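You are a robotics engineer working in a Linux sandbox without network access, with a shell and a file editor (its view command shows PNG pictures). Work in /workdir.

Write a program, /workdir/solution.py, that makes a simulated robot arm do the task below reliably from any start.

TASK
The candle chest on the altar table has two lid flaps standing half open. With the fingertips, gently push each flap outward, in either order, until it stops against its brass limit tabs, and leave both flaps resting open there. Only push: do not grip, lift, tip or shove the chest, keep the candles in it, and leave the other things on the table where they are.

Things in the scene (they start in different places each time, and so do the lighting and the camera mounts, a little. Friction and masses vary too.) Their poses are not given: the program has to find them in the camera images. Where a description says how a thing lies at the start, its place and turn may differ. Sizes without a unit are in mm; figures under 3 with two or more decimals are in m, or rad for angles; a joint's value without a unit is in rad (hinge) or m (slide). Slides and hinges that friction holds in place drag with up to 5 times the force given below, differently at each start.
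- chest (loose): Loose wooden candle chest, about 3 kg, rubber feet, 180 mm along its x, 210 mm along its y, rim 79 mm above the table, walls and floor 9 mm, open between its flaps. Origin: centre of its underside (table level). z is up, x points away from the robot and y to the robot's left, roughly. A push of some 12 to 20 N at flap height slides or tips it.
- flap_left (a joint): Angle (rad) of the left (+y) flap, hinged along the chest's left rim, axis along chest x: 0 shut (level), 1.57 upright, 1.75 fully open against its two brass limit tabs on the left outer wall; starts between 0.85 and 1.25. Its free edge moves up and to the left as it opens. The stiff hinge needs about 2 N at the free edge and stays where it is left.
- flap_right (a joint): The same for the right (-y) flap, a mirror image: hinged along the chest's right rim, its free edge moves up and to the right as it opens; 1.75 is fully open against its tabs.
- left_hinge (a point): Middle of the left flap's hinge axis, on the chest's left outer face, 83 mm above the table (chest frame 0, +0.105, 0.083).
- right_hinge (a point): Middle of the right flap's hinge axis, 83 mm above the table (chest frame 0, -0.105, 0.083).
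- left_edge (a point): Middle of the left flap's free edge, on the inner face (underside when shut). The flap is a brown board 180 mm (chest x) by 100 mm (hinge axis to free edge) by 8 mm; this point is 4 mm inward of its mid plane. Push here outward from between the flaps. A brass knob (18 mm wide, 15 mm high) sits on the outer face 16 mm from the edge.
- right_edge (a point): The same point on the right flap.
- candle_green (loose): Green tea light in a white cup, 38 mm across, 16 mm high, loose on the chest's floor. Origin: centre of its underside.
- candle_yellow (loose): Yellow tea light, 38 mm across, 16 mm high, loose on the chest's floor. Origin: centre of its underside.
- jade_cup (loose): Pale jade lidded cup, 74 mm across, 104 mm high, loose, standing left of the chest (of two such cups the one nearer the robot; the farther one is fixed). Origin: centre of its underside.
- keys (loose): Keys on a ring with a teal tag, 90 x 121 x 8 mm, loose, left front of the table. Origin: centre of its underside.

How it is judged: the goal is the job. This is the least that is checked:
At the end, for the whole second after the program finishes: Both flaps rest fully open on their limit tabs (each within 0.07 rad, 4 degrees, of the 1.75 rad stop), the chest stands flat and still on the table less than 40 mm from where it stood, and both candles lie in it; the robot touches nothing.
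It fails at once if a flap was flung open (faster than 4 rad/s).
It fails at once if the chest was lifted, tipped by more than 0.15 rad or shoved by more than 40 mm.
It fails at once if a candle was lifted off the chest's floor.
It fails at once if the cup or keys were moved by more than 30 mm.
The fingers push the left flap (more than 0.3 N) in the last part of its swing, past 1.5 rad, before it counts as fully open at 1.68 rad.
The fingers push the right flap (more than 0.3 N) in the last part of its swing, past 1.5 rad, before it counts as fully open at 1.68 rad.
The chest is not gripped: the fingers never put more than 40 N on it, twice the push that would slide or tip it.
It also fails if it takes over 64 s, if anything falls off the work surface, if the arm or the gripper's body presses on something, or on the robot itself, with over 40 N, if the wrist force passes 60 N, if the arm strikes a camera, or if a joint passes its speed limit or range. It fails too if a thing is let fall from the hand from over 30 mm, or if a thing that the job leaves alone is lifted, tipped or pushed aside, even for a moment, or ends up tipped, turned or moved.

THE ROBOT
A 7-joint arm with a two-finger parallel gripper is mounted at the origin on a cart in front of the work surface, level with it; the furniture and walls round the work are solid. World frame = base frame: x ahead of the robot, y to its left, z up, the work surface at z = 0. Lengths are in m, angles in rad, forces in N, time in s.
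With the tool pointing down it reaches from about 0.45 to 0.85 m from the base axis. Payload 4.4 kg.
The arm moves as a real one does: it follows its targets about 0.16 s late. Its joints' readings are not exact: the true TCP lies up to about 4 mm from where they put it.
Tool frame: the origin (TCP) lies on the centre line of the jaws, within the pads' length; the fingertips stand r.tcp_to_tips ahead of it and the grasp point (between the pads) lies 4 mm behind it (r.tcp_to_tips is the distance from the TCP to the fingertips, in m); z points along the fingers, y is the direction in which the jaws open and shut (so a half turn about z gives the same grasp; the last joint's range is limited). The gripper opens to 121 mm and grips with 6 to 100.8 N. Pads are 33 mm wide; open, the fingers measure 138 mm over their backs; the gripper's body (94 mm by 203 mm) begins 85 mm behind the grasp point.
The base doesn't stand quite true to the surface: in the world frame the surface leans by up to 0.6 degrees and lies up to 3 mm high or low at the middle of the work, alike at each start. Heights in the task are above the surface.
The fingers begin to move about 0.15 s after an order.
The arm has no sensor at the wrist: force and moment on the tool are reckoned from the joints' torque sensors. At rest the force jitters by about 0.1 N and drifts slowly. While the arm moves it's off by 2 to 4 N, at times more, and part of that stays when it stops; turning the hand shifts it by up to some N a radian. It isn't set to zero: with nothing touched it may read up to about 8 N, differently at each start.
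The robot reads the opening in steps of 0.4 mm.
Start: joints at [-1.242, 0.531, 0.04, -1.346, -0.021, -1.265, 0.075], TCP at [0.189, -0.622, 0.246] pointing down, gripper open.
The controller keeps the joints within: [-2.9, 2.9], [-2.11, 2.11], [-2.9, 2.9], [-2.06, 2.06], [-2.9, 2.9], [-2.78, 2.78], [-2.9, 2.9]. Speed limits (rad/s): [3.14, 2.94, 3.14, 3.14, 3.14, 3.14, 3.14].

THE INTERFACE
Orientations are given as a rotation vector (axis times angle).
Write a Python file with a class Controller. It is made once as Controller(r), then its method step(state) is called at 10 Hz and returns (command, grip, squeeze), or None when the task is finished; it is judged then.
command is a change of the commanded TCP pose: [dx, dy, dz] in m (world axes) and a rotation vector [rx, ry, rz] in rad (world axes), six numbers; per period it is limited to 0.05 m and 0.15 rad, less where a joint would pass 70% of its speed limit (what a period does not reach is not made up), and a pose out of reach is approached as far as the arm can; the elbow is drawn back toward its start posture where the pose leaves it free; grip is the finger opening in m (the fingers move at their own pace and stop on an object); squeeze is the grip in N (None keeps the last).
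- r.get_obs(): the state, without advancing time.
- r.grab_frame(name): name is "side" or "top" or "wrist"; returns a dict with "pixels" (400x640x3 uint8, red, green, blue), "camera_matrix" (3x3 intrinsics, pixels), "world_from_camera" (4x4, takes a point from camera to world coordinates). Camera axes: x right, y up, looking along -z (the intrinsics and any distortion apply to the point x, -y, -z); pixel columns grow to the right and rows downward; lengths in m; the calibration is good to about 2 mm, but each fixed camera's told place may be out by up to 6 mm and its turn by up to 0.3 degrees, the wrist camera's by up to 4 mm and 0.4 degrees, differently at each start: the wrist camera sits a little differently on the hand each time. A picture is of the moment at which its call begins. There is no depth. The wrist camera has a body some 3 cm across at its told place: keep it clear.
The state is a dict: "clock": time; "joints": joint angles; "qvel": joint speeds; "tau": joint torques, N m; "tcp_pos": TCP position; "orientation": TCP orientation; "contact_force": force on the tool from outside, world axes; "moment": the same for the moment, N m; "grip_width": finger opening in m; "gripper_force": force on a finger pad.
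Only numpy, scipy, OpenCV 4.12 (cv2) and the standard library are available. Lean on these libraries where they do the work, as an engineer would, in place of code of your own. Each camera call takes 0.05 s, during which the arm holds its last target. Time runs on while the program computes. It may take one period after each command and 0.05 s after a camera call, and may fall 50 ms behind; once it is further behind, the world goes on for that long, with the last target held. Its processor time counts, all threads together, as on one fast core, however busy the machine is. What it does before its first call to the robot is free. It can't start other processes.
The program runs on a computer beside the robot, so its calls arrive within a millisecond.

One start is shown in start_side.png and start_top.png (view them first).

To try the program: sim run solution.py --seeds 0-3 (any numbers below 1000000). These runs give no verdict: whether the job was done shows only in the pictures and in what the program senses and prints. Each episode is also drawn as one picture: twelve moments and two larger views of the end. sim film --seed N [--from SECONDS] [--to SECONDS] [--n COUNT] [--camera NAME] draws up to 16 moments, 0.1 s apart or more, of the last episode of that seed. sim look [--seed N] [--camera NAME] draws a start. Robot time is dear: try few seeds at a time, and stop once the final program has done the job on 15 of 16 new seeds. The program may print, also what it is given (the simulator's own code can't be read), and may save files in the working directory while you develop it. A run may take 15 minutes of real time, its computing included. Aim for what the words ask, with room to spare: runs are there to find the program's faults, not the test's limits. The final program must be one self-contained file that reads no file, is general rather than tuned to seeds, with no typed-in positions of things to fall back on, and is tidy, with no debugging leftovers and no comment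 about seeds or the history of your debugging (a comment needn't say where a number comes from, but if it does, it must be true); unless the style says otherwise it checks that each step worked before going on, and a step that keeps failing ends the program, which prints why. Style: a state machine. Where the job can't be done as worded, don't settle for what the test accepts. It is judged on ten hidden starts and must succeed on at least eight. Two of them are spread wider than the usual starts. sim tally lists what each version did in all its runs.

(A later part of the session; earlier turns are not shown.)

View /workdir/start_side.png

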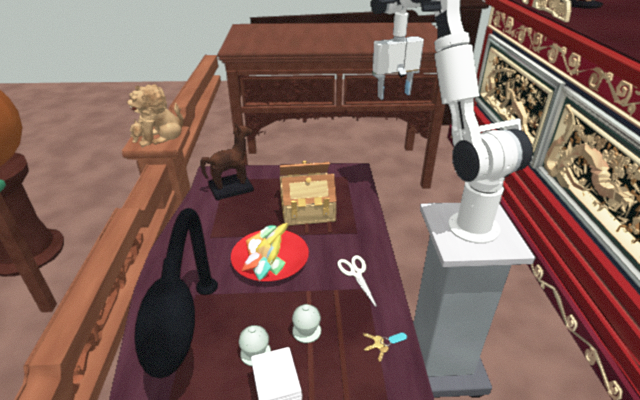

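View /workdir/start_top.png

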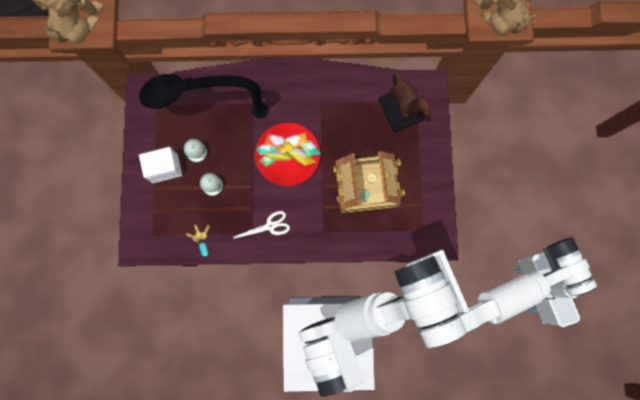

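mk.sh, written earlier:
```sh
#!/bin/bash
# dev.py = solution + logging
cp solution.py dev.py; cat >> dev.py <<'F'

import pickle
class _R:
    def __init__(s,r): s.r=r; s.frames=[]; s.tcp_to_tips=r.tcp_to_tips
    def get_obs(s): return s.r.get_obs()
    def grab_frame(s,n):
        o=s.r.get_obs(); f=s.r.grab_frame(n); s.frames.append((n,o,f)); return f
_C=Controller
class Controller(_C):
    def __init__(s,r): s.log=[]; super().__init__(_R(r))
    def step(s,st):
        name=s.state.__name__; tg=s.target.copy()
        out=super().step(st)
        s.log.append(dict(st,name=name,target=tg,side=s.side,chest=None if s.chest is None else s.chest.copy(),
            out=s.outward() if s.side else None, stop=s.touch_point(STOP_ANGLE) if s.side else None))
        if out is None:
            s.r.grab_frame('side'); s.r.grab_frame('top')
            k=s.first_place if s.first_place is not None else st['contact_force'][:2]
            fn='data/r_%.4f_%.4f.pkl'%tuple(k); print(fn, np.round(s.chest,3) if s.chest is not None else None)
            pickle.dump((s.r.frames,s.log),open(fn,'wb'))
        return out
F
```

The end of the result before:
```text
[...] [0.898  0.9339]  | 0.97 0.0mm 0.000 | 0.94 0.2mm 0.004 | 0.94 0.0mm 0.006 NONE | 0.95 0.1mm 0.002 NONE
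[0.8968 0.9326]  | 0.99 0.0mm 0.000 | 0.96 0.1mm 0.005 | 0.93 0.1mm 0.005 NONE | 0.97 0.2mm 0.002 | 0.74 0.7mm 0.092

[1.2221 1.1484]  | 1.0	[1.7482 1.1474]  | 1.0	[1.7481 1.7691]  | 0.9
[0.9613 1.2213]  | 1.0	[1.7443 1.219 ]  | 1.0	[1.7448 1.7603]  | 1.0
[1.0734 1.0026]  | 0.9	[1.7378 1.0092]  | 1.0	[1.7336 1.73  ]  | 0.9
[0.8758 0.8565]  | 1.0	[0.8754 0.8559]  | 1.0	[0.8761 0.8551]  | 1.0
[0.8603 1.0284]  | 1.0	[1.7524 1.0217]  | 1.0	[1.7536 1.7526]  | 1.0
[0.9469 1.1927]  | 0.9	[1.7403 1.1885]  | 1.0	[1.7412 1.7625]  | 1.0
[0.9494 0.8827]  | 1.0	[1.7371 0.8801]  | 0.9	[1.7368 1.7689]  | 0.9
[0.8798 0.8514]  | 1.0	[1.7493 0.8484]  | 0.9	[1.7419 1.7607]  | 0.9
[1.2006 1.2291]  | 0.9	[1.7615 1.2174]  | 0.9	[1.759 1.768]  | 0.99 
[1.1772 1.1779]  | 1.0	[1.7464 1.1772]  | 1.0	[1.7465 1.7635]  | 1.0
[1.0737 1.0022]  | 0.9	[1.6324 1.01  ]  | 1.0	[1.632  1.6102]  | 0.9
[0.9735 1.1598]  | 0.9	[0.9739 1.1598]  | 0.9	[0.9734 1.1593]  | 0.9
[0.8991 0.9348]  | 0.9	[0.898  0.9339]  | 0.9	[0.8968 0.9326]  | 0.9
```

```bash
cd /workdir; (sim run solution.py --seeds 2011 & sim run solution.py --seeds 2015 & wait) | grep -v drawn; sim run solution.py --seeds 3000-3007 | grep -v drawn
```

```text
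seed 2011: ran (30.77 s, 1.57 s of it while the program computed)
  peaks (forces smoothed over 0.04 s; joint_speed as a share of its limit): {'wrist_N': 10.58, 'joint_speed': 0.13}
  printed:
    Flaps at 0.898 (left) and 0.935 (right) rad; chest moved 0.0 mm
    The left flap met its tabs at 5.8 N
    Flaps at 1.751 (left) and 0.934 (right) rad; chest moved 0.6 mm
    The right flap met its tabs at 7.8 N
    Flaps at 1.750 (left) and 1.764 (right) rad; chest moved 0.4 mm
    Done: both flaps rest on their tabs
seed 2015: ran (29.33 s, 1.93 s of it while the program computed)
  peaks (forces smoothed over 0.04 s; joint_speed as a share of its limit): {'wrist_N': 7.93, 'joint_speed': 0.13}
  printed:
    Flaps at 0.974 (left) and 1.160 (right) rad; chest moved 0.0 mm
    The left flap met its tabs at 5.4 N
    Flaps at 1.752 (left) and 1.161 (right) rad; chest moved 0.9 mm
    The right flap met its tabs at 5.9 N
    Flaps at 1.749 (left) and 1.767 (right) rad; chest moved 0.6 mm
    Done: both flaps rest on their tabs
1 run
1 run
seed 3000: ran (31.36 s, 2.66 s of it while the program computed)
  peaks (forces smoothed over 0.04 s; joint_speed as a share of its limit): {'wrist_N': 10.9, 'joint_speed': 0.14}
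  printed:
    Flaps at 0.848 (left) and 0.999 (right) rad; chest moved 0.0 mm
    The left flap met its tabs at 6.3 N
    Flaps at 1.749 (left) and 0.994 (right) rad; chest moved 0.7 mm
    The right flap met its tabs at 10.5 N
    Flaps at 1.748 (left) and 1.759 (right) rad; chest moved 0.2 mm
    Done: both flaps rest on their tabs
seed 3001: ran (31.73 s, 2.73 s of it while the program computed)
  peaks (forces smoothed over 0.04 s; joint_speed as a share of its limit): {'wrist_N': 11.41, 'joint_speed': 0.14}
  printed:
    Flaps at 0.904 (left) and 1.214 (right) rad; chest moved 0.0 mm
    The left flap met its tabs at 9.0 N
    Flaps at 1.741 (left) and 1.214 (right) rad; chest moved 0.3 mm
    The right flap met its tabs at 8.1 N
    Flaps at 1.742 (left) and 1.766 (right) rad; chest moved 0.3 mm
    Done: both flaps rest on their tabs
seed 3002: ran (31.09 s, 2.59 s of it while the program computed)
  peaks (forces smoothed over 0.04 s; joint_speed as a share of its limit): {'wrist_N': 9.63, 'joint_speed': 0.15}
  printed:
    Flaps at 1.030 (left) and 1.046 (right) rad; chest moved 0.0 mm
    The left flap met its tabs at 9.2 N
    Flaps at 1.743 (left) and 1.040 (right) rad; chest moved 0.8 mm
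    The right flap met its tabs at 6.9 N
    Flaps at 1.743 (left) and 1.765 (right) rad; chest moved 0.2 mm
    Done: both flaps rest on their tabs
seed 3003: ran (31.02 s, 2.12 s of it while the program computed)
  peaks (forces smoothed over 0.04 s; joint_speed as a share of its limit): {'wrist_N': 9.64, 'joint_speed': 0.15}
  printed:
    Flaps at 0.939 (left) and 1.170 (right) rad; chest moved 0.0 mm
    The left flap met its tabs at 8.7 N
    Flaps at 1.741 (left) and 1.166 (right) rad; chest moved 0.6 mm
    The right flap met its tabs at 7.2 N
    Flaps at 1.741 (left) and 1.769 (right) rad; chest moved 0.3 mm
    Done: both flaps rest on their tabs
seed 3004: ran (29.92 s, 2.33 s of it while the program computed)
  peaks (forces smoothed over 0.04 s; joint_speed as a share of its limit): {'wrist_N': 9.39, 'joint_speed': 0.14}
  printed:
    Flaps at 1.221 (left) and 1.077 (right) rad; chest moved 0.0 mm
    The left flap met its tabs at 6.3 N
    Flaps at 1.743 (left) and 1.071 (right) rad; chest moved 0.5 mm
    The right flap met its tabs at 6.8 N
    Flaps at 1.741 (left) and 1.762 (right) rad; chest moved 0.2 mm
    Done: both flaps rest on their tabs
seed 3005: ran (31.01 s, 2.41 s of it while the program computed)
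  peaks (forces smoothed over 0.04 s; joint_speed as a share of its limit): {'wrist_N': 8.03, 'joint_speed': 0.15}
  printed:
    Flaps at 1.095 (left) and 0.930 (right) rad; chest moved 0.0 mm
    The left flap met its tabs at 6.2 N
    Flaps at 1.750 (left) and 0.928 (right) rad; chest moved 0.4 mm
    The right flap met its tabs at 7.8 N
    Flaps at 1.745 (left) and 1.764 (right) rad; chest moved 0.5 mm
    Done: both flaps rest on their tabs
seed 3006: ran (28.1 s, 2.6 s of it while the program computed)
  peaks (forces smoothed over 0.04 s; joint_speed as a share of its limit): {'wrist_N': 11.22, 'joint_speed': 0.14}
  printed:
    Flaps at 1.128 (left) and 1.238 (right) rad; chest moved 0.0 mm
    The left flap met its tabs at 4.1 N
    Flaps at 1.747 (left) and 1.234 (right) rad; chest moved 0.6 mm
    The right flap met its tabs at 6.7 N
    Flaps at 1.748 (left) and 1.755 (right) rad; chest moved 0.3 mm
    Done: both flaps rest on their tabs
seed 3007: ran (31.47 s, 2.27 s of it while the program computed)
  peaks (forces smoothed over 0.04 s; joint_speed as a share of its limit): {'wrist_N': 6.52, 'joint_speed': 0.14}
  printed:
    Flaps at 0.873 (left) and 0.864 (right) rad; chest moved 0.0 mm
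    The left flap met its tabs at 5.9 N
    Flaps at 1.742 (left) and 0.859 (right) rad; chest moved 0.5 mm
    The right flap met its tabs at 6.8 N
    Flaps at 1.740 (left) and 1.766 (right) rad; chest moved 0.2 mm
    Done: both flaps rest on their tabs
8 run
```

```bash
cd /workdir; sim run solution.py --seeds 3008-3015 | grep -v drawn; sim tally | tail -2; python3 - <<'E'
import cv2,glob,numpy as np
T=[cv2.resize(cv2.imread(sorted(glob.glob(f'pics/film_*_{s}.png'))[-1])[675:,:600],(450,338),interpolation=cv2.INTER_AREA) for s in range(3000,3016)]
cv2.imwrite('m.png',np.vstack([np.hstack(T[i:i+4]) for i in range(0,16,4)]))
E
sed -n '1,/^# ---.* control/p' solution.py
```

View /workdir/m.png

```text
seed 3008: ran (29.17 s, 1.97 s of it while the program computed)
  peaks (forces smoothed over 0.04 s; joint_speed as a share of its limit): {'wrist_N': 6.84, 'joint_speed': 0.13}
  printed:
    Flaps at 0.918 (left) and 1.228 (right) rad; chest moved 0.0 mm
    The left flap met its tabs at 5.5 N
    Flaps at 1.747 (left) and 1.223 (right) rad; chest moved 0.6 mm
    The right flap met its tabs at 4.1 N
    Flaps at 1.750 (left) and 1.765 (right) rad; chest moved 0.3 mm
    Done: both flaps rest on their tabs
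seed 3009: ran (29.1 s, 2.0 s of it while the program computed)
  peaks (forces smoothed over 0.04 s; joint_speed as a share of its limit): {'wrist_N': 9.33, 'joint_speed': 0.13}
  printed:
    Flaps at 1.183 (left) and 1.163 (right) rad; chest moved 0.0 mm
    The left flap met its tabs at 8.7 N
    Flaps at 1.748 (left) and 1.158 (right) rad; chest moved 0.3 mm
    The right flap met its tabs at 7.7 N
    Flaps at 1.748 (left) and 1.755 (right) rad; chest moved 0.0 mm
    Done: both flaps rest on their tabs
seed 3010: ran (31.49 s, 2.39 s of it while the program computed)
  peaks (forces smoothed over 0.04 s; joint_speed as a share of its limit): {'wrist_N': 9.53, 'joint_speed': 0.14}
  printed:
    Flaps at 0.978 (left) and 1.081 (right) rad; chest moved 0.0 mm
    The left flap met its tabs at 10.4 N
    Flaps at 1.746 (left) and 1.075 (right) rad; chest moved 0.7 mm
    The right flap met its tabs at 6.6 N
    Flaps at 1.746 (left) and 1.760 (right) rad; chest moved 0.2 mm
    Done: both flaps rest on their tabs
seed 3011: ran (31.41 s, 1.81 s of it while the program computed)
  peaks (forces smoothed over 0.04 s; joint_speed as a share of its limit): {'wrist_N': 10.91, 'joint_speed': 0.15}
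  printed:
    Flaps at 0.938 (left) and 0.995 (right) rad; chest moved 0.0 mm
    The left flap met its tabs at 7.0 N
    Flaps at 1.740 (left) and 0.994 (right) rad; chest moved 0.1 mm
    The right flap met its tabs at 9.4 N
    Flaps at 1.742 (left) and 1.765 (right) rad; chest moved 0.2 mm
    Done: both flaps rest on their tabs
seed 3012: ran (29.93 s, 2.73 s of it while the program computed)
  peaks (forces smoothed over 0.04 s; joint_speed as a share of its limit): {'wrist_N': 7.58, 'joint_speed': 0.15}
  printed:
    Flaps at 1.010 (left) and 1.161 (right) rad; chest moved 0.0 mm
    The left flap met its tabs at 4.8 N
    Flaps at 1.738 (left) and 1.163 (right) rad; chest moved 0.4 mm
    The right flap met its tabs at 6.0 N
    Flaps at 1.739 (left) and 1.763 (right) rad; chest moved 0.0 mm
    Done: both flaps rest on their tabs
seed 3013: ran (27.62 s, 2.33 s of it while the program computed)
  peaks (forces smoothed over 0.04 s; joint_speed as a share of its limit): {'wrist_N': 8.11, 'joint_speed': 0.14}
  printed:
    Flaps at 1.201 (left) and 1.076 (right) rad; chest moved 0.0 mm
    The left flap met its tabs at 4.1 N
    Flaps at 1.750 (left) and 1.069 (right) rad; chest moved 1.1 mm
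    The right flap met its tabs at 5.3 N
    Flaps at 1.746 (left) and 1.762 (right) rad; chest moved 0.7 mm
    Done: both flaps rest on their tabs
seed 3014: ran (29.63 s, 2.73 s of it while the program computed)
  peaks (forces smoothed over 0.04 s; joint_speed as a share of its limit): {'wrist_N': 7.89, 'joint_speed': 0.16}
  printed:
    Flaps at 0.949 (left) and 1.150 (right) rad; chest moved 0.0 mm
    The left flap met its tabs at 3.9 N
    Flaps at 1.746 (left) and 1.147 (right) rad; chest moved 0.7 mm
    The right flap met its tabs at 4.6 N
    Flaps at 1.744 (left) and 1.762 (right) rad; chest moved 0.2 mm
    Done: both flaps rest on their tabs
seed 3015: ran (29.22 s, 2.12 s of it while the program computed)
  peaks (forces smoothed over 0.04 s; joint_speed as a share of its limit): {'wrist_N': 8.33, 'joint_speed': 0.14}
  printed:
    Flaps at 1.142 (left) and 1.063 (right) rad; chest moved 0.0 mm
    The left flap met its tabs at 4.9 N
    Flaps at 1.745 (left) and 1.062 (right) rad; chest moved 0.2 mm
    The right flap met its tabs at 5.5 N
    Flaps at 1.747 (left) and 1.757 (right) rad; chest moved 0.2 mm
    Done: both flaps rest on their tabs
8 run
version 9, solution.py: 16 runs, on seeds 2000-2015; peak wrist force 13 N, highest fall 0 mm, largest shift of a thing to be left alone 0 mm
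version 10, solution.py as it stands: 18 runs, on seeds 2011,2015,3000-3015; peak wrist force 11 N, highest fall 0 mm, largest shift of a thing to be left alone 0 mm
"""Push both lid flaps of the candle chest open until they rest on their limit tabs.

The top camera finds the chest; the wrist camera then measures its pose and the flap angles by
fitting a model of its outlines. The shut fingers swing each flap by its free edge, creep the
last few millimetres until the tabs are felt, and the wrist camera checks the result.

    LOCATE -> APPROACH -> INSPECT -> LOWER -> SWING -> SEAT -> WITHDRAW -> INSPECT ... -> DONE
"""
import itertools
from collections import deque

import cv2
import numpy as np
from scipy import ndimage, optimize
from scipy.spatial.transform import Rotation

# ------------------------------------------------------------------ the chest
HALF_X, HALF_Y, RIM_Z = 0.090, 0.105, 0.079
HINGE_Z, FLAP_LEN, FLAP_HALF_T = 0.083, 0.100, 0.004
STOP_ANGLE = 1.75
# Opposite corners of a flap, the pale panel on its outer face and a tab, in flap_point's terms.
BOARD = (-0.0895, 0.006, -FLAP_HALF_T), (0.0895, 0.098, FLAP_HALF_T)
PANEL = (-0.065, 0.02, FLAP_HALF_T), (0.065, 0.08, FLAP_HALF_T)
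TAB = (0.044, 0.0, FLAP_HALF_T), (0.065, 0.032, 0.0063)

LEFT, RIGHT = 1, -1
NAME = {LEFT: "left", RIGHT: "right"}
# A chest state is the vector (x, y, z, yaw, left flap angle, right flap angle).
X, Y, Z, YAW = range(4)
ANGLE = {LEFT: 4, RIGHT: 5}
# The model's boxes in drawing order: four tabs, the body, two flaps.
BODY = 4
CORNERS = np.array(list(itertools.product((0.0, 1.0), repeat=3)))


def to_world(chest, points):
    c, s = np.cos(chest[YAW]), np.sin(chest[YAW])
    return np.asarray(points) @ np.array([[c, s, 0], [-s, c, 0], [0, 0, 1]]) + chest[:3]


def flap_point(side, angle, point):
    """Chest-frame place of a flap point: (along the hinge, from the hinge, off the mid plane)."""
    x, radius, outward = np.transpose(point)
    c, s = np.cos(angle), np.sin(angle)
    return np.stack([x, side * (HALF_Y - radius * c + outward * s),
                     HINGE_Z + radius * s + outward * c], -1)


def box_corners(low, high):
    return low + CORNERS * np.subtract(high, low)


def chest_boxes(chest):
    """World corners of the model's boxes: 7 x 8 x 3."""
    tabs = [flap_point(side, STOP_ANGLE, box_corners(*TAB) * [end, 1, 1])
            for side in ANGLE for end in (1, -1)]
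    body = box_corners((-HALF_X, -HALF_Y, 0), (HALF_X, HALF_Y, RIM_Z))
    flaps = [flap_point(side, chest[i], box_corners(*BOARD)) for side, i in ANGLE.items()]
    return to_world(chest, [*tabs, body, *flaps])


# --------------------------------------------------------------------- vision
# Two colour ratios that hardly change in shadow are used. Yellowness, (green - blue) / red,
# tells the chest from what lies behind it; tone, green / red, tells the flaps from the body.
WOOD_YELLOW = (0.10, 0.20)      # from surely not the chest's wood to surely so
TABLE_TONE, FLAP_TONE, BODY_TONE = 0.50, 0.67, 0.80
BOX_TONES = [BODY_TONE] * (BODY + 1) + [FLAP_TONE] * 2
MIN_STEP = 0.035        # least change of colour across an outline
AGREE_PIXELS = 1.5      # a step this close to the model's outline agrees with it
MIN_LIKENESS = 0.6      # correlation of the drawn model with the picture
MIN_OUTLINE = 0.65      # share of the body's and each flap's visible outline that must agree


class View:
    """One camera picture with its geometry."""

    def __init__(self, frame):
        self.rgb = frame["pixels"]
        self.K = np.array(frame["camera_matrix"])
        self.pose = np.array(frame["world_from_camera"])
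        red, green, blue = cv2.split(cv2.GaussianBlur(self.rgb.astype(np.float32), (0, 0), 0.7))
        self.yellow = np.clip((green - blue) / (red + 1), -0.05, 0.3)
        self.tone = np.clip(green / (red + 1), TABLE_TONE, 1.0)
        bleached = (red > 250) & (green > 240)      # probably wood in strong light
        self.wood = np.maximum(0.9 * bleached, np.interp(self.yellow, WOOD_YELLOW, (0, 1)))
        self.clear = np.ones(self.tone.shape, np.uint8)

    def project(self, points):
        p = ((points - self.pose[:3, 3]) @ self.pose[:3, :3] * [1, -1, -1]) @ self.K.T
        return p[..., :2] / p[..., 2:]

    def on_level(self, pixels, z):
        """World points at height z that the pixels show."""
        rays = np.c_[pixels, np.ones(len(pixels))] @ np.linalg.inv(self.K).T * [1, -1, -1]
        rays = rays @ self.pose[:3, :3].T
        return self.pose[:3, 3] + rays * (z - self.pose[2, 3]) / rays[:, 2:]


def fill_hull(image, pixels, value):
    hull = cv2.convexHull(np.round(pixels * 16).astype(np.int32))
    cv2.fillConvexPoly(image, hull, value, shift=4)


def sample(image, pixels, order=0):
    return ndimage.map_coordinates(image, [pixels[..., 1], pixels[..., 0]], order=order)


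def align_with_fingers(view, tcp, rotation):
    """Correct the wrist camera sideways on the shut fingers' blue pads, and mask the hand.

    Returns whether the pads were seen.
    """
    pad = tcp + rotation.apply([0.012, 0, 0])
    left, top = view.project(pad).astype(int) - [25, 18]
    window = view.rgb[top:top + 42, left:left + 50].astype(float)
    blueness = window[..., 2] / (window[..., 0] + 1)
    patches, _ = ndimage.label(blueness >= 0.82 * np.percentile(blueness, 97))
    rows, cols = np.nonzero(patches == 1 + np.bincount(patches.ravel())[1:].argmax())
    if len(rows) < 60 or np.ptp(cols) > 20:
        return False
    tip = rows < rows.min() + 12
    seen = np.array([[left + cols[tip].mean(), top + rows[tip].mean()]])
    jaw_axis = rotation.apply([0, 1, 0])
    view.pose[:3, 3] -= jaw_axis * ((view.on_level(seen, pad[2])[0] - pad) @ jaw_axis)
    fill_hull(view.clear, seen + [[-20, -12], [20, -12], [-42, 50], [42, 50]], 0)
    view.clear[int(seen[0, 1]) + 45:] = 0
    return True


def match_regions(view, chest, spans, scales=(1, 0.5, 0.25)):
    """Vary the entries in `spans` in turn, coarse to fine, to make the model look like the view.

    Returns the chest state and its likeness.
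    """
    outline = view.project(chest_boxes(chest)).reshape(-1, 2)
    margin = 0.15 * np.ptp(outline, axis=0).max()
    low = np.clip(outline.min(0) - margin, 0, None).astype(int)
    high = (outline.max(0) + margin).astype(int)
    window = np.s_[low[1]:high[1], low[0]:high[0]]
    tone = np.minimum(view.tone[window], BODY_TONE + 0.05)
    tone = (TABLE_TONE + view.wood[window] * (tone - TABLE_TONE)).astype(np.float32)
    clear = view.clear[window] > 0
    seen = tone[clear] - tone[clear].mean()
    seen /= np.linalg.norm(seen)

    def likeness(state):
        drawing = np.full(tone.shape, TABLE_TONE, np.float32)
        for box, value in zip(view.project(chest_boxes(state)), BOX_TONES):
            fill_hull(drawing, box - low, value)
        for side, i in ANGLE.items():
            panel = to_world(state, flap_point(side, state[i], box_corners(*PANEL)))
            outer_normal = -side * np.cross(panel[4] - panel[0], panel[2] - panel[0])
            if outer_normal @ (view.pose[:3, 3] - panel[0]) > 0:
                fill_hull(drawing, view.project(panel) - low, BODY_TONE)
        drawn = drawing[clear]
        return float(drawn @ seen / (drawn.std() * np.sqrt(drawn.size) + 1e-9))

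    for scale in scales:
        for index, span in spans.items():
            changes = np.outer(np.linspace(-span, span, 9) * scale, np.eye(6)[index])
            chest = max(chest + changes, key=likeness)
    return chest, likeness(chest)


def locate_chest(view):
    """Rough chest state from the top camera, or None."""
    spans = {YAW: 0.3, X: 0.02, Y: 0.02, ANGLE[LEFT]: 0.15, ANGLE[RIGHT]: 0.15}
    fits = []
    for level in (0.05, 0.5, 0.95):
        wood = cv2.morphologyEx(np.uint8(view.wood > level), cv2.MORPH_OPEN, np.ones((7, 7)))
        for contour in cv2.findContours(wood, cv2.RETR_LIST, cv2.CHAIN_APPROX_SIMPLE)[0]:
            rim = view.on_level(contour[:, 0], RIM_Z)[:, :2].astype(np.float32)
            (x, y), size, turn = cv2.minAreaRect(rim)
            within_reach = x > 0.2 and np.hypot(x, y) < 0.9
            if within_reach and min(size) > 0.16 and max(size) < 0.36:
                for yaw in np.radians(turn + np.arange(0, 180, 45)):
                    fits.append(match_regions(view, np.array([x, y, 0, yaw, 1.05, 1.05]), spans))
    chest, likeness = max(fits, key=lambda fit: fit[1], default=(None, 0))
    if likeness < MIN_LIKENESS:
        return None
    if np.cos(chest[YAW]) < 0:      # half a turn looks the same, with the flaps exchanged
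        chest[YAW] += np.pi
        chest[[ANGLE[LEFT], ANGLE[RIGHT]]] = chest[[ANGLE[RIGHT], ANGLE[LEFT]]]
    return chest


def outline_points(box):
    """Points every 3 pixels round a projected box: weights on its corners, outward normals."""
    hull = cv2.convexHull(box.astype(np.float32), returnPoints=False)[:, 0]
    weights, normals = [], []
    for a, b in zip(hull, np.roll(hull, -1)):
        along = box[b] - box[a]
        length = np.linalg.norm(along)
        for t in np.arange(2.5, length - 2, 3) / length:
            weights.append((1 - t) * np.eye(8)[a] + t * np.eye(8)[b])
            normals.append([along[1] / length, -along[0] / length])
    return np.reshape(weights, (-1, 8)), np.reshape(normals, (-1, 2))


def find_edges(view, chest, reach):
    """Look up to `reach` pixels across the model's outlines for the steps in colour.

    Returns the steps (box, weights on its corners, pixel, normal) and, for each box, how many
    points of its outline agree with a step and how many are visible.
    """
    boxes = view.project(chest_boxes(chest))
    table = len(boxes)
    labels = np.full(view.tone.shape, table, np.uint8)
    for k, box in enumerate(boxes):
        fill_hull(labels, box, k)
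    offsets = np.arange(-reach - 1, reach + 1.1, 0.5)
    steps, counts = [], []
    for k, box in enumerate(boxes):
        weights, normals = outline_points(box)
        pixels = weights @ box
        lines = pixels[:, None] + offsets[:, None] * normals[:, None]
        inside, outside = (sample(labels, pixels + d * normals) for d in (-2, 2))
        visible = (inside == k) & np.isin(outside, (table, BODY)) & sample(view.clear, lines).all(1)
        if k > BODY:        # the hinges and the knob break a flap's outline against the table
            along, radial, _ = (weights @ CORNERS - 0.5).T
            visible &= (outside == BODY) | (np.abs(along) > np.where(radial > 0, 0.08, 0.4))
        tone, yellow = sample(view.tone, lines, order=1), sample(view.yellow, lines, order=1)
        # Either mix rises outward, also where the wood is bleached or the table glares.
        profile = np.where(outside[:, None] == BODY, tone - yellow / 2, -yellow - tone / 2)
        slope = profile[:, 4:] - profile[:, :-4]
        peak = slope.max(1)
        near_peak = np.abs(np.arange(slope.shape[1]) - slope.argmax(1)[:, None]) <= 3
        mass = np.clip(slope - 0.5 * peak[:, None], 0, None) * near_peak + 1e-9
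        shift = mass @ offsets[2:-2] / mass.sum(1)
        pixels += shift[:, None] * normals
        found = visible & (peak > MIN_STEP)
        steps.append((np.full(found.sum(), k), weights[found], pixels[found], normals[found]))
        counts.append((np.sum(found & (np.abs(shift) < AGREE_PIXELS)), visible.sum()))
    return [np.concatenate(part) for part in zip(*steps)], np.transpose(counts)


def edge_misfit(chest, view, box, weights, pixels, normals):
    """Pixel distances of the steps from the model, and a weak pull toward table level."""
    model = np.einsum("nc,ncd->nd", weights, view.project(chest_boxes(chest))[box])
    return np.r_[((model - pixels) * normals).sum(1), chest[Z] / 0.005]


def fit_edges(view, chest, reaches=(2, 2, 2)):
    """Returns the refined chest state, the share of outline it explains, and if it is sound."""
    for reach in reaches:
        steps, _ = find_edges(view, chest, reach)
        chest = optimize.least_squares(edge_misfit, chest, args=(view, *steps), loss="cauchy",
                                       f_scale=reach / 4, x_scale=[1, 1, 1, 10, 10, 10],
                                       max_nfev=15).x
    _, (agreeing, visible) = find_edges(view, chest, 2)
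    sound = np.all(agreeing[BODY:] > MIN_OUTLINE * visible[BODY:]) and abs(chest[Z]) < 0.015
    return chest, agreeing.sum() / max(visible.sum(), 1), sound


def measure_chest(view, guess):
    """Exact chest state from a wrist picture, or None."""
    spans = {X: 0.016, Y: 0.016, YAW: 0.12, ANGLE[LEFT]: 0.3, ANGLE[RIGHT]: 0.3}
    rough, _ = match_regions(view, guess, spans, scales=(1, 1, 0.5, 0.5, 0.25))
    fits = [fit_edges(view, guess), fit_edges(view, rough), fit_edges(view, rough, (6, 4, 3, 2))]
    # A fit can settle on a neighbouring outline, so the best is tried again with either flap
    # turned a little, and with the chest shifted sideways under its flap edges.
    sideways = np.r_[to_world(rough, [0, 0.004, 0]) - rough[:3], 0, -0.045, 0.045]
    for change in (*(0.08 * np.eye(6)[list(ANGLE.values())]), sideways):
        best = max(fits, key=lambda fit: fit[1])[0]
        fits += [fit_edges(view, best + change), fit_edges(view, best - change)]
    chest, _, sound = max(fits, key=lambda fit: fit[1])
    return chest if sound else None


# -------------------------------------------------------------------- control
```

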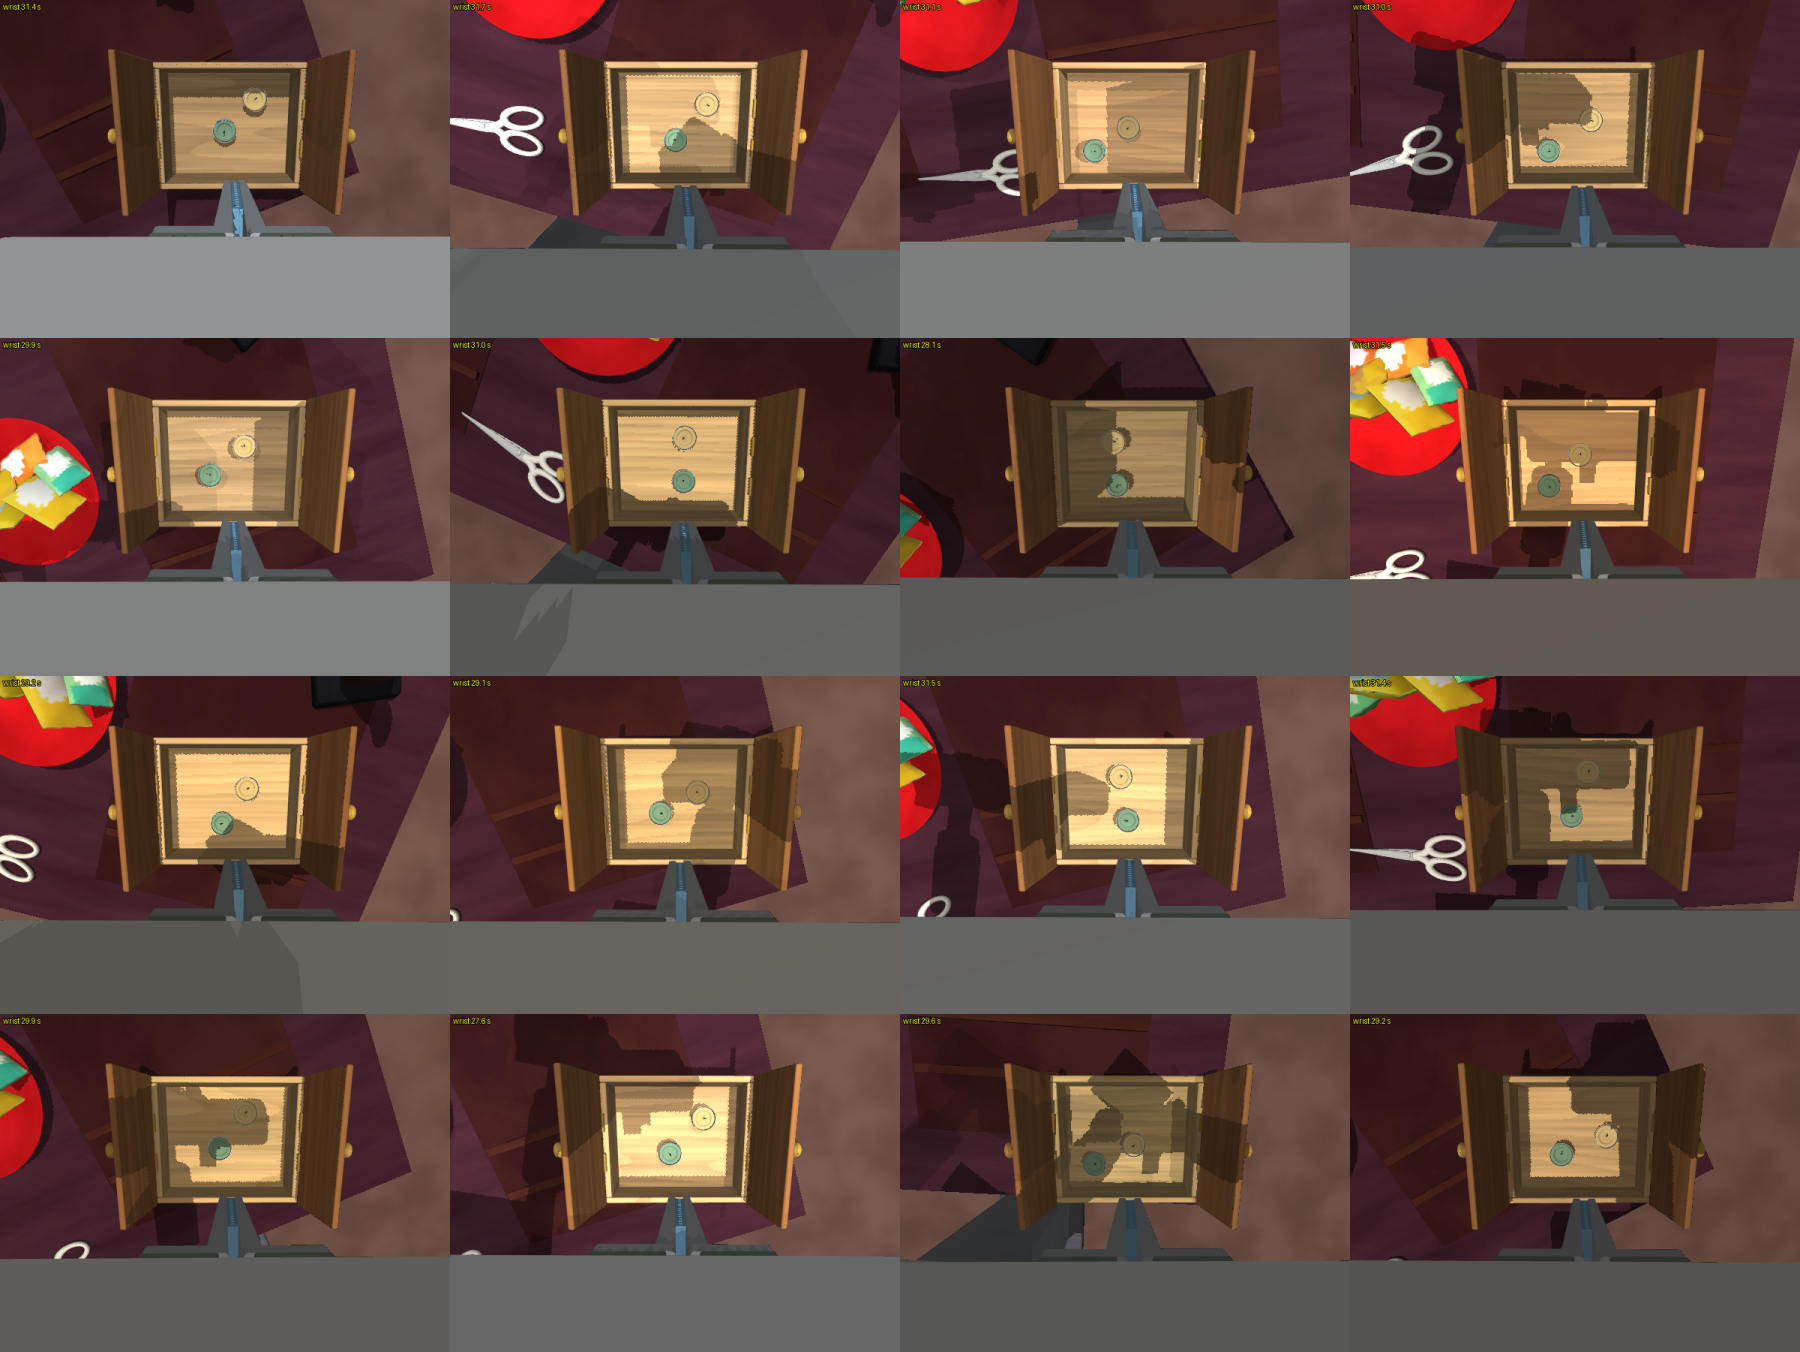

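```bash
cd /workdir; rm -rf data looks __pycache__ a.txt st.txt m.png m2.png z.png mk.sh {cal,dev,dg,inj,ov,pl,probe,rep,seg,st,sv,tv,v9,vis}.py; ls; sim tally | tail -1
```

```text
pics
solution.py
start_side.png
start_top.png
version 10, solution.py as it stands: 18 runs, on seeds 2011,2015,3000-3015; peak wrist force 11 N, highest fall 0 mm, largest shift of a thing to be left alone 0 mm
```

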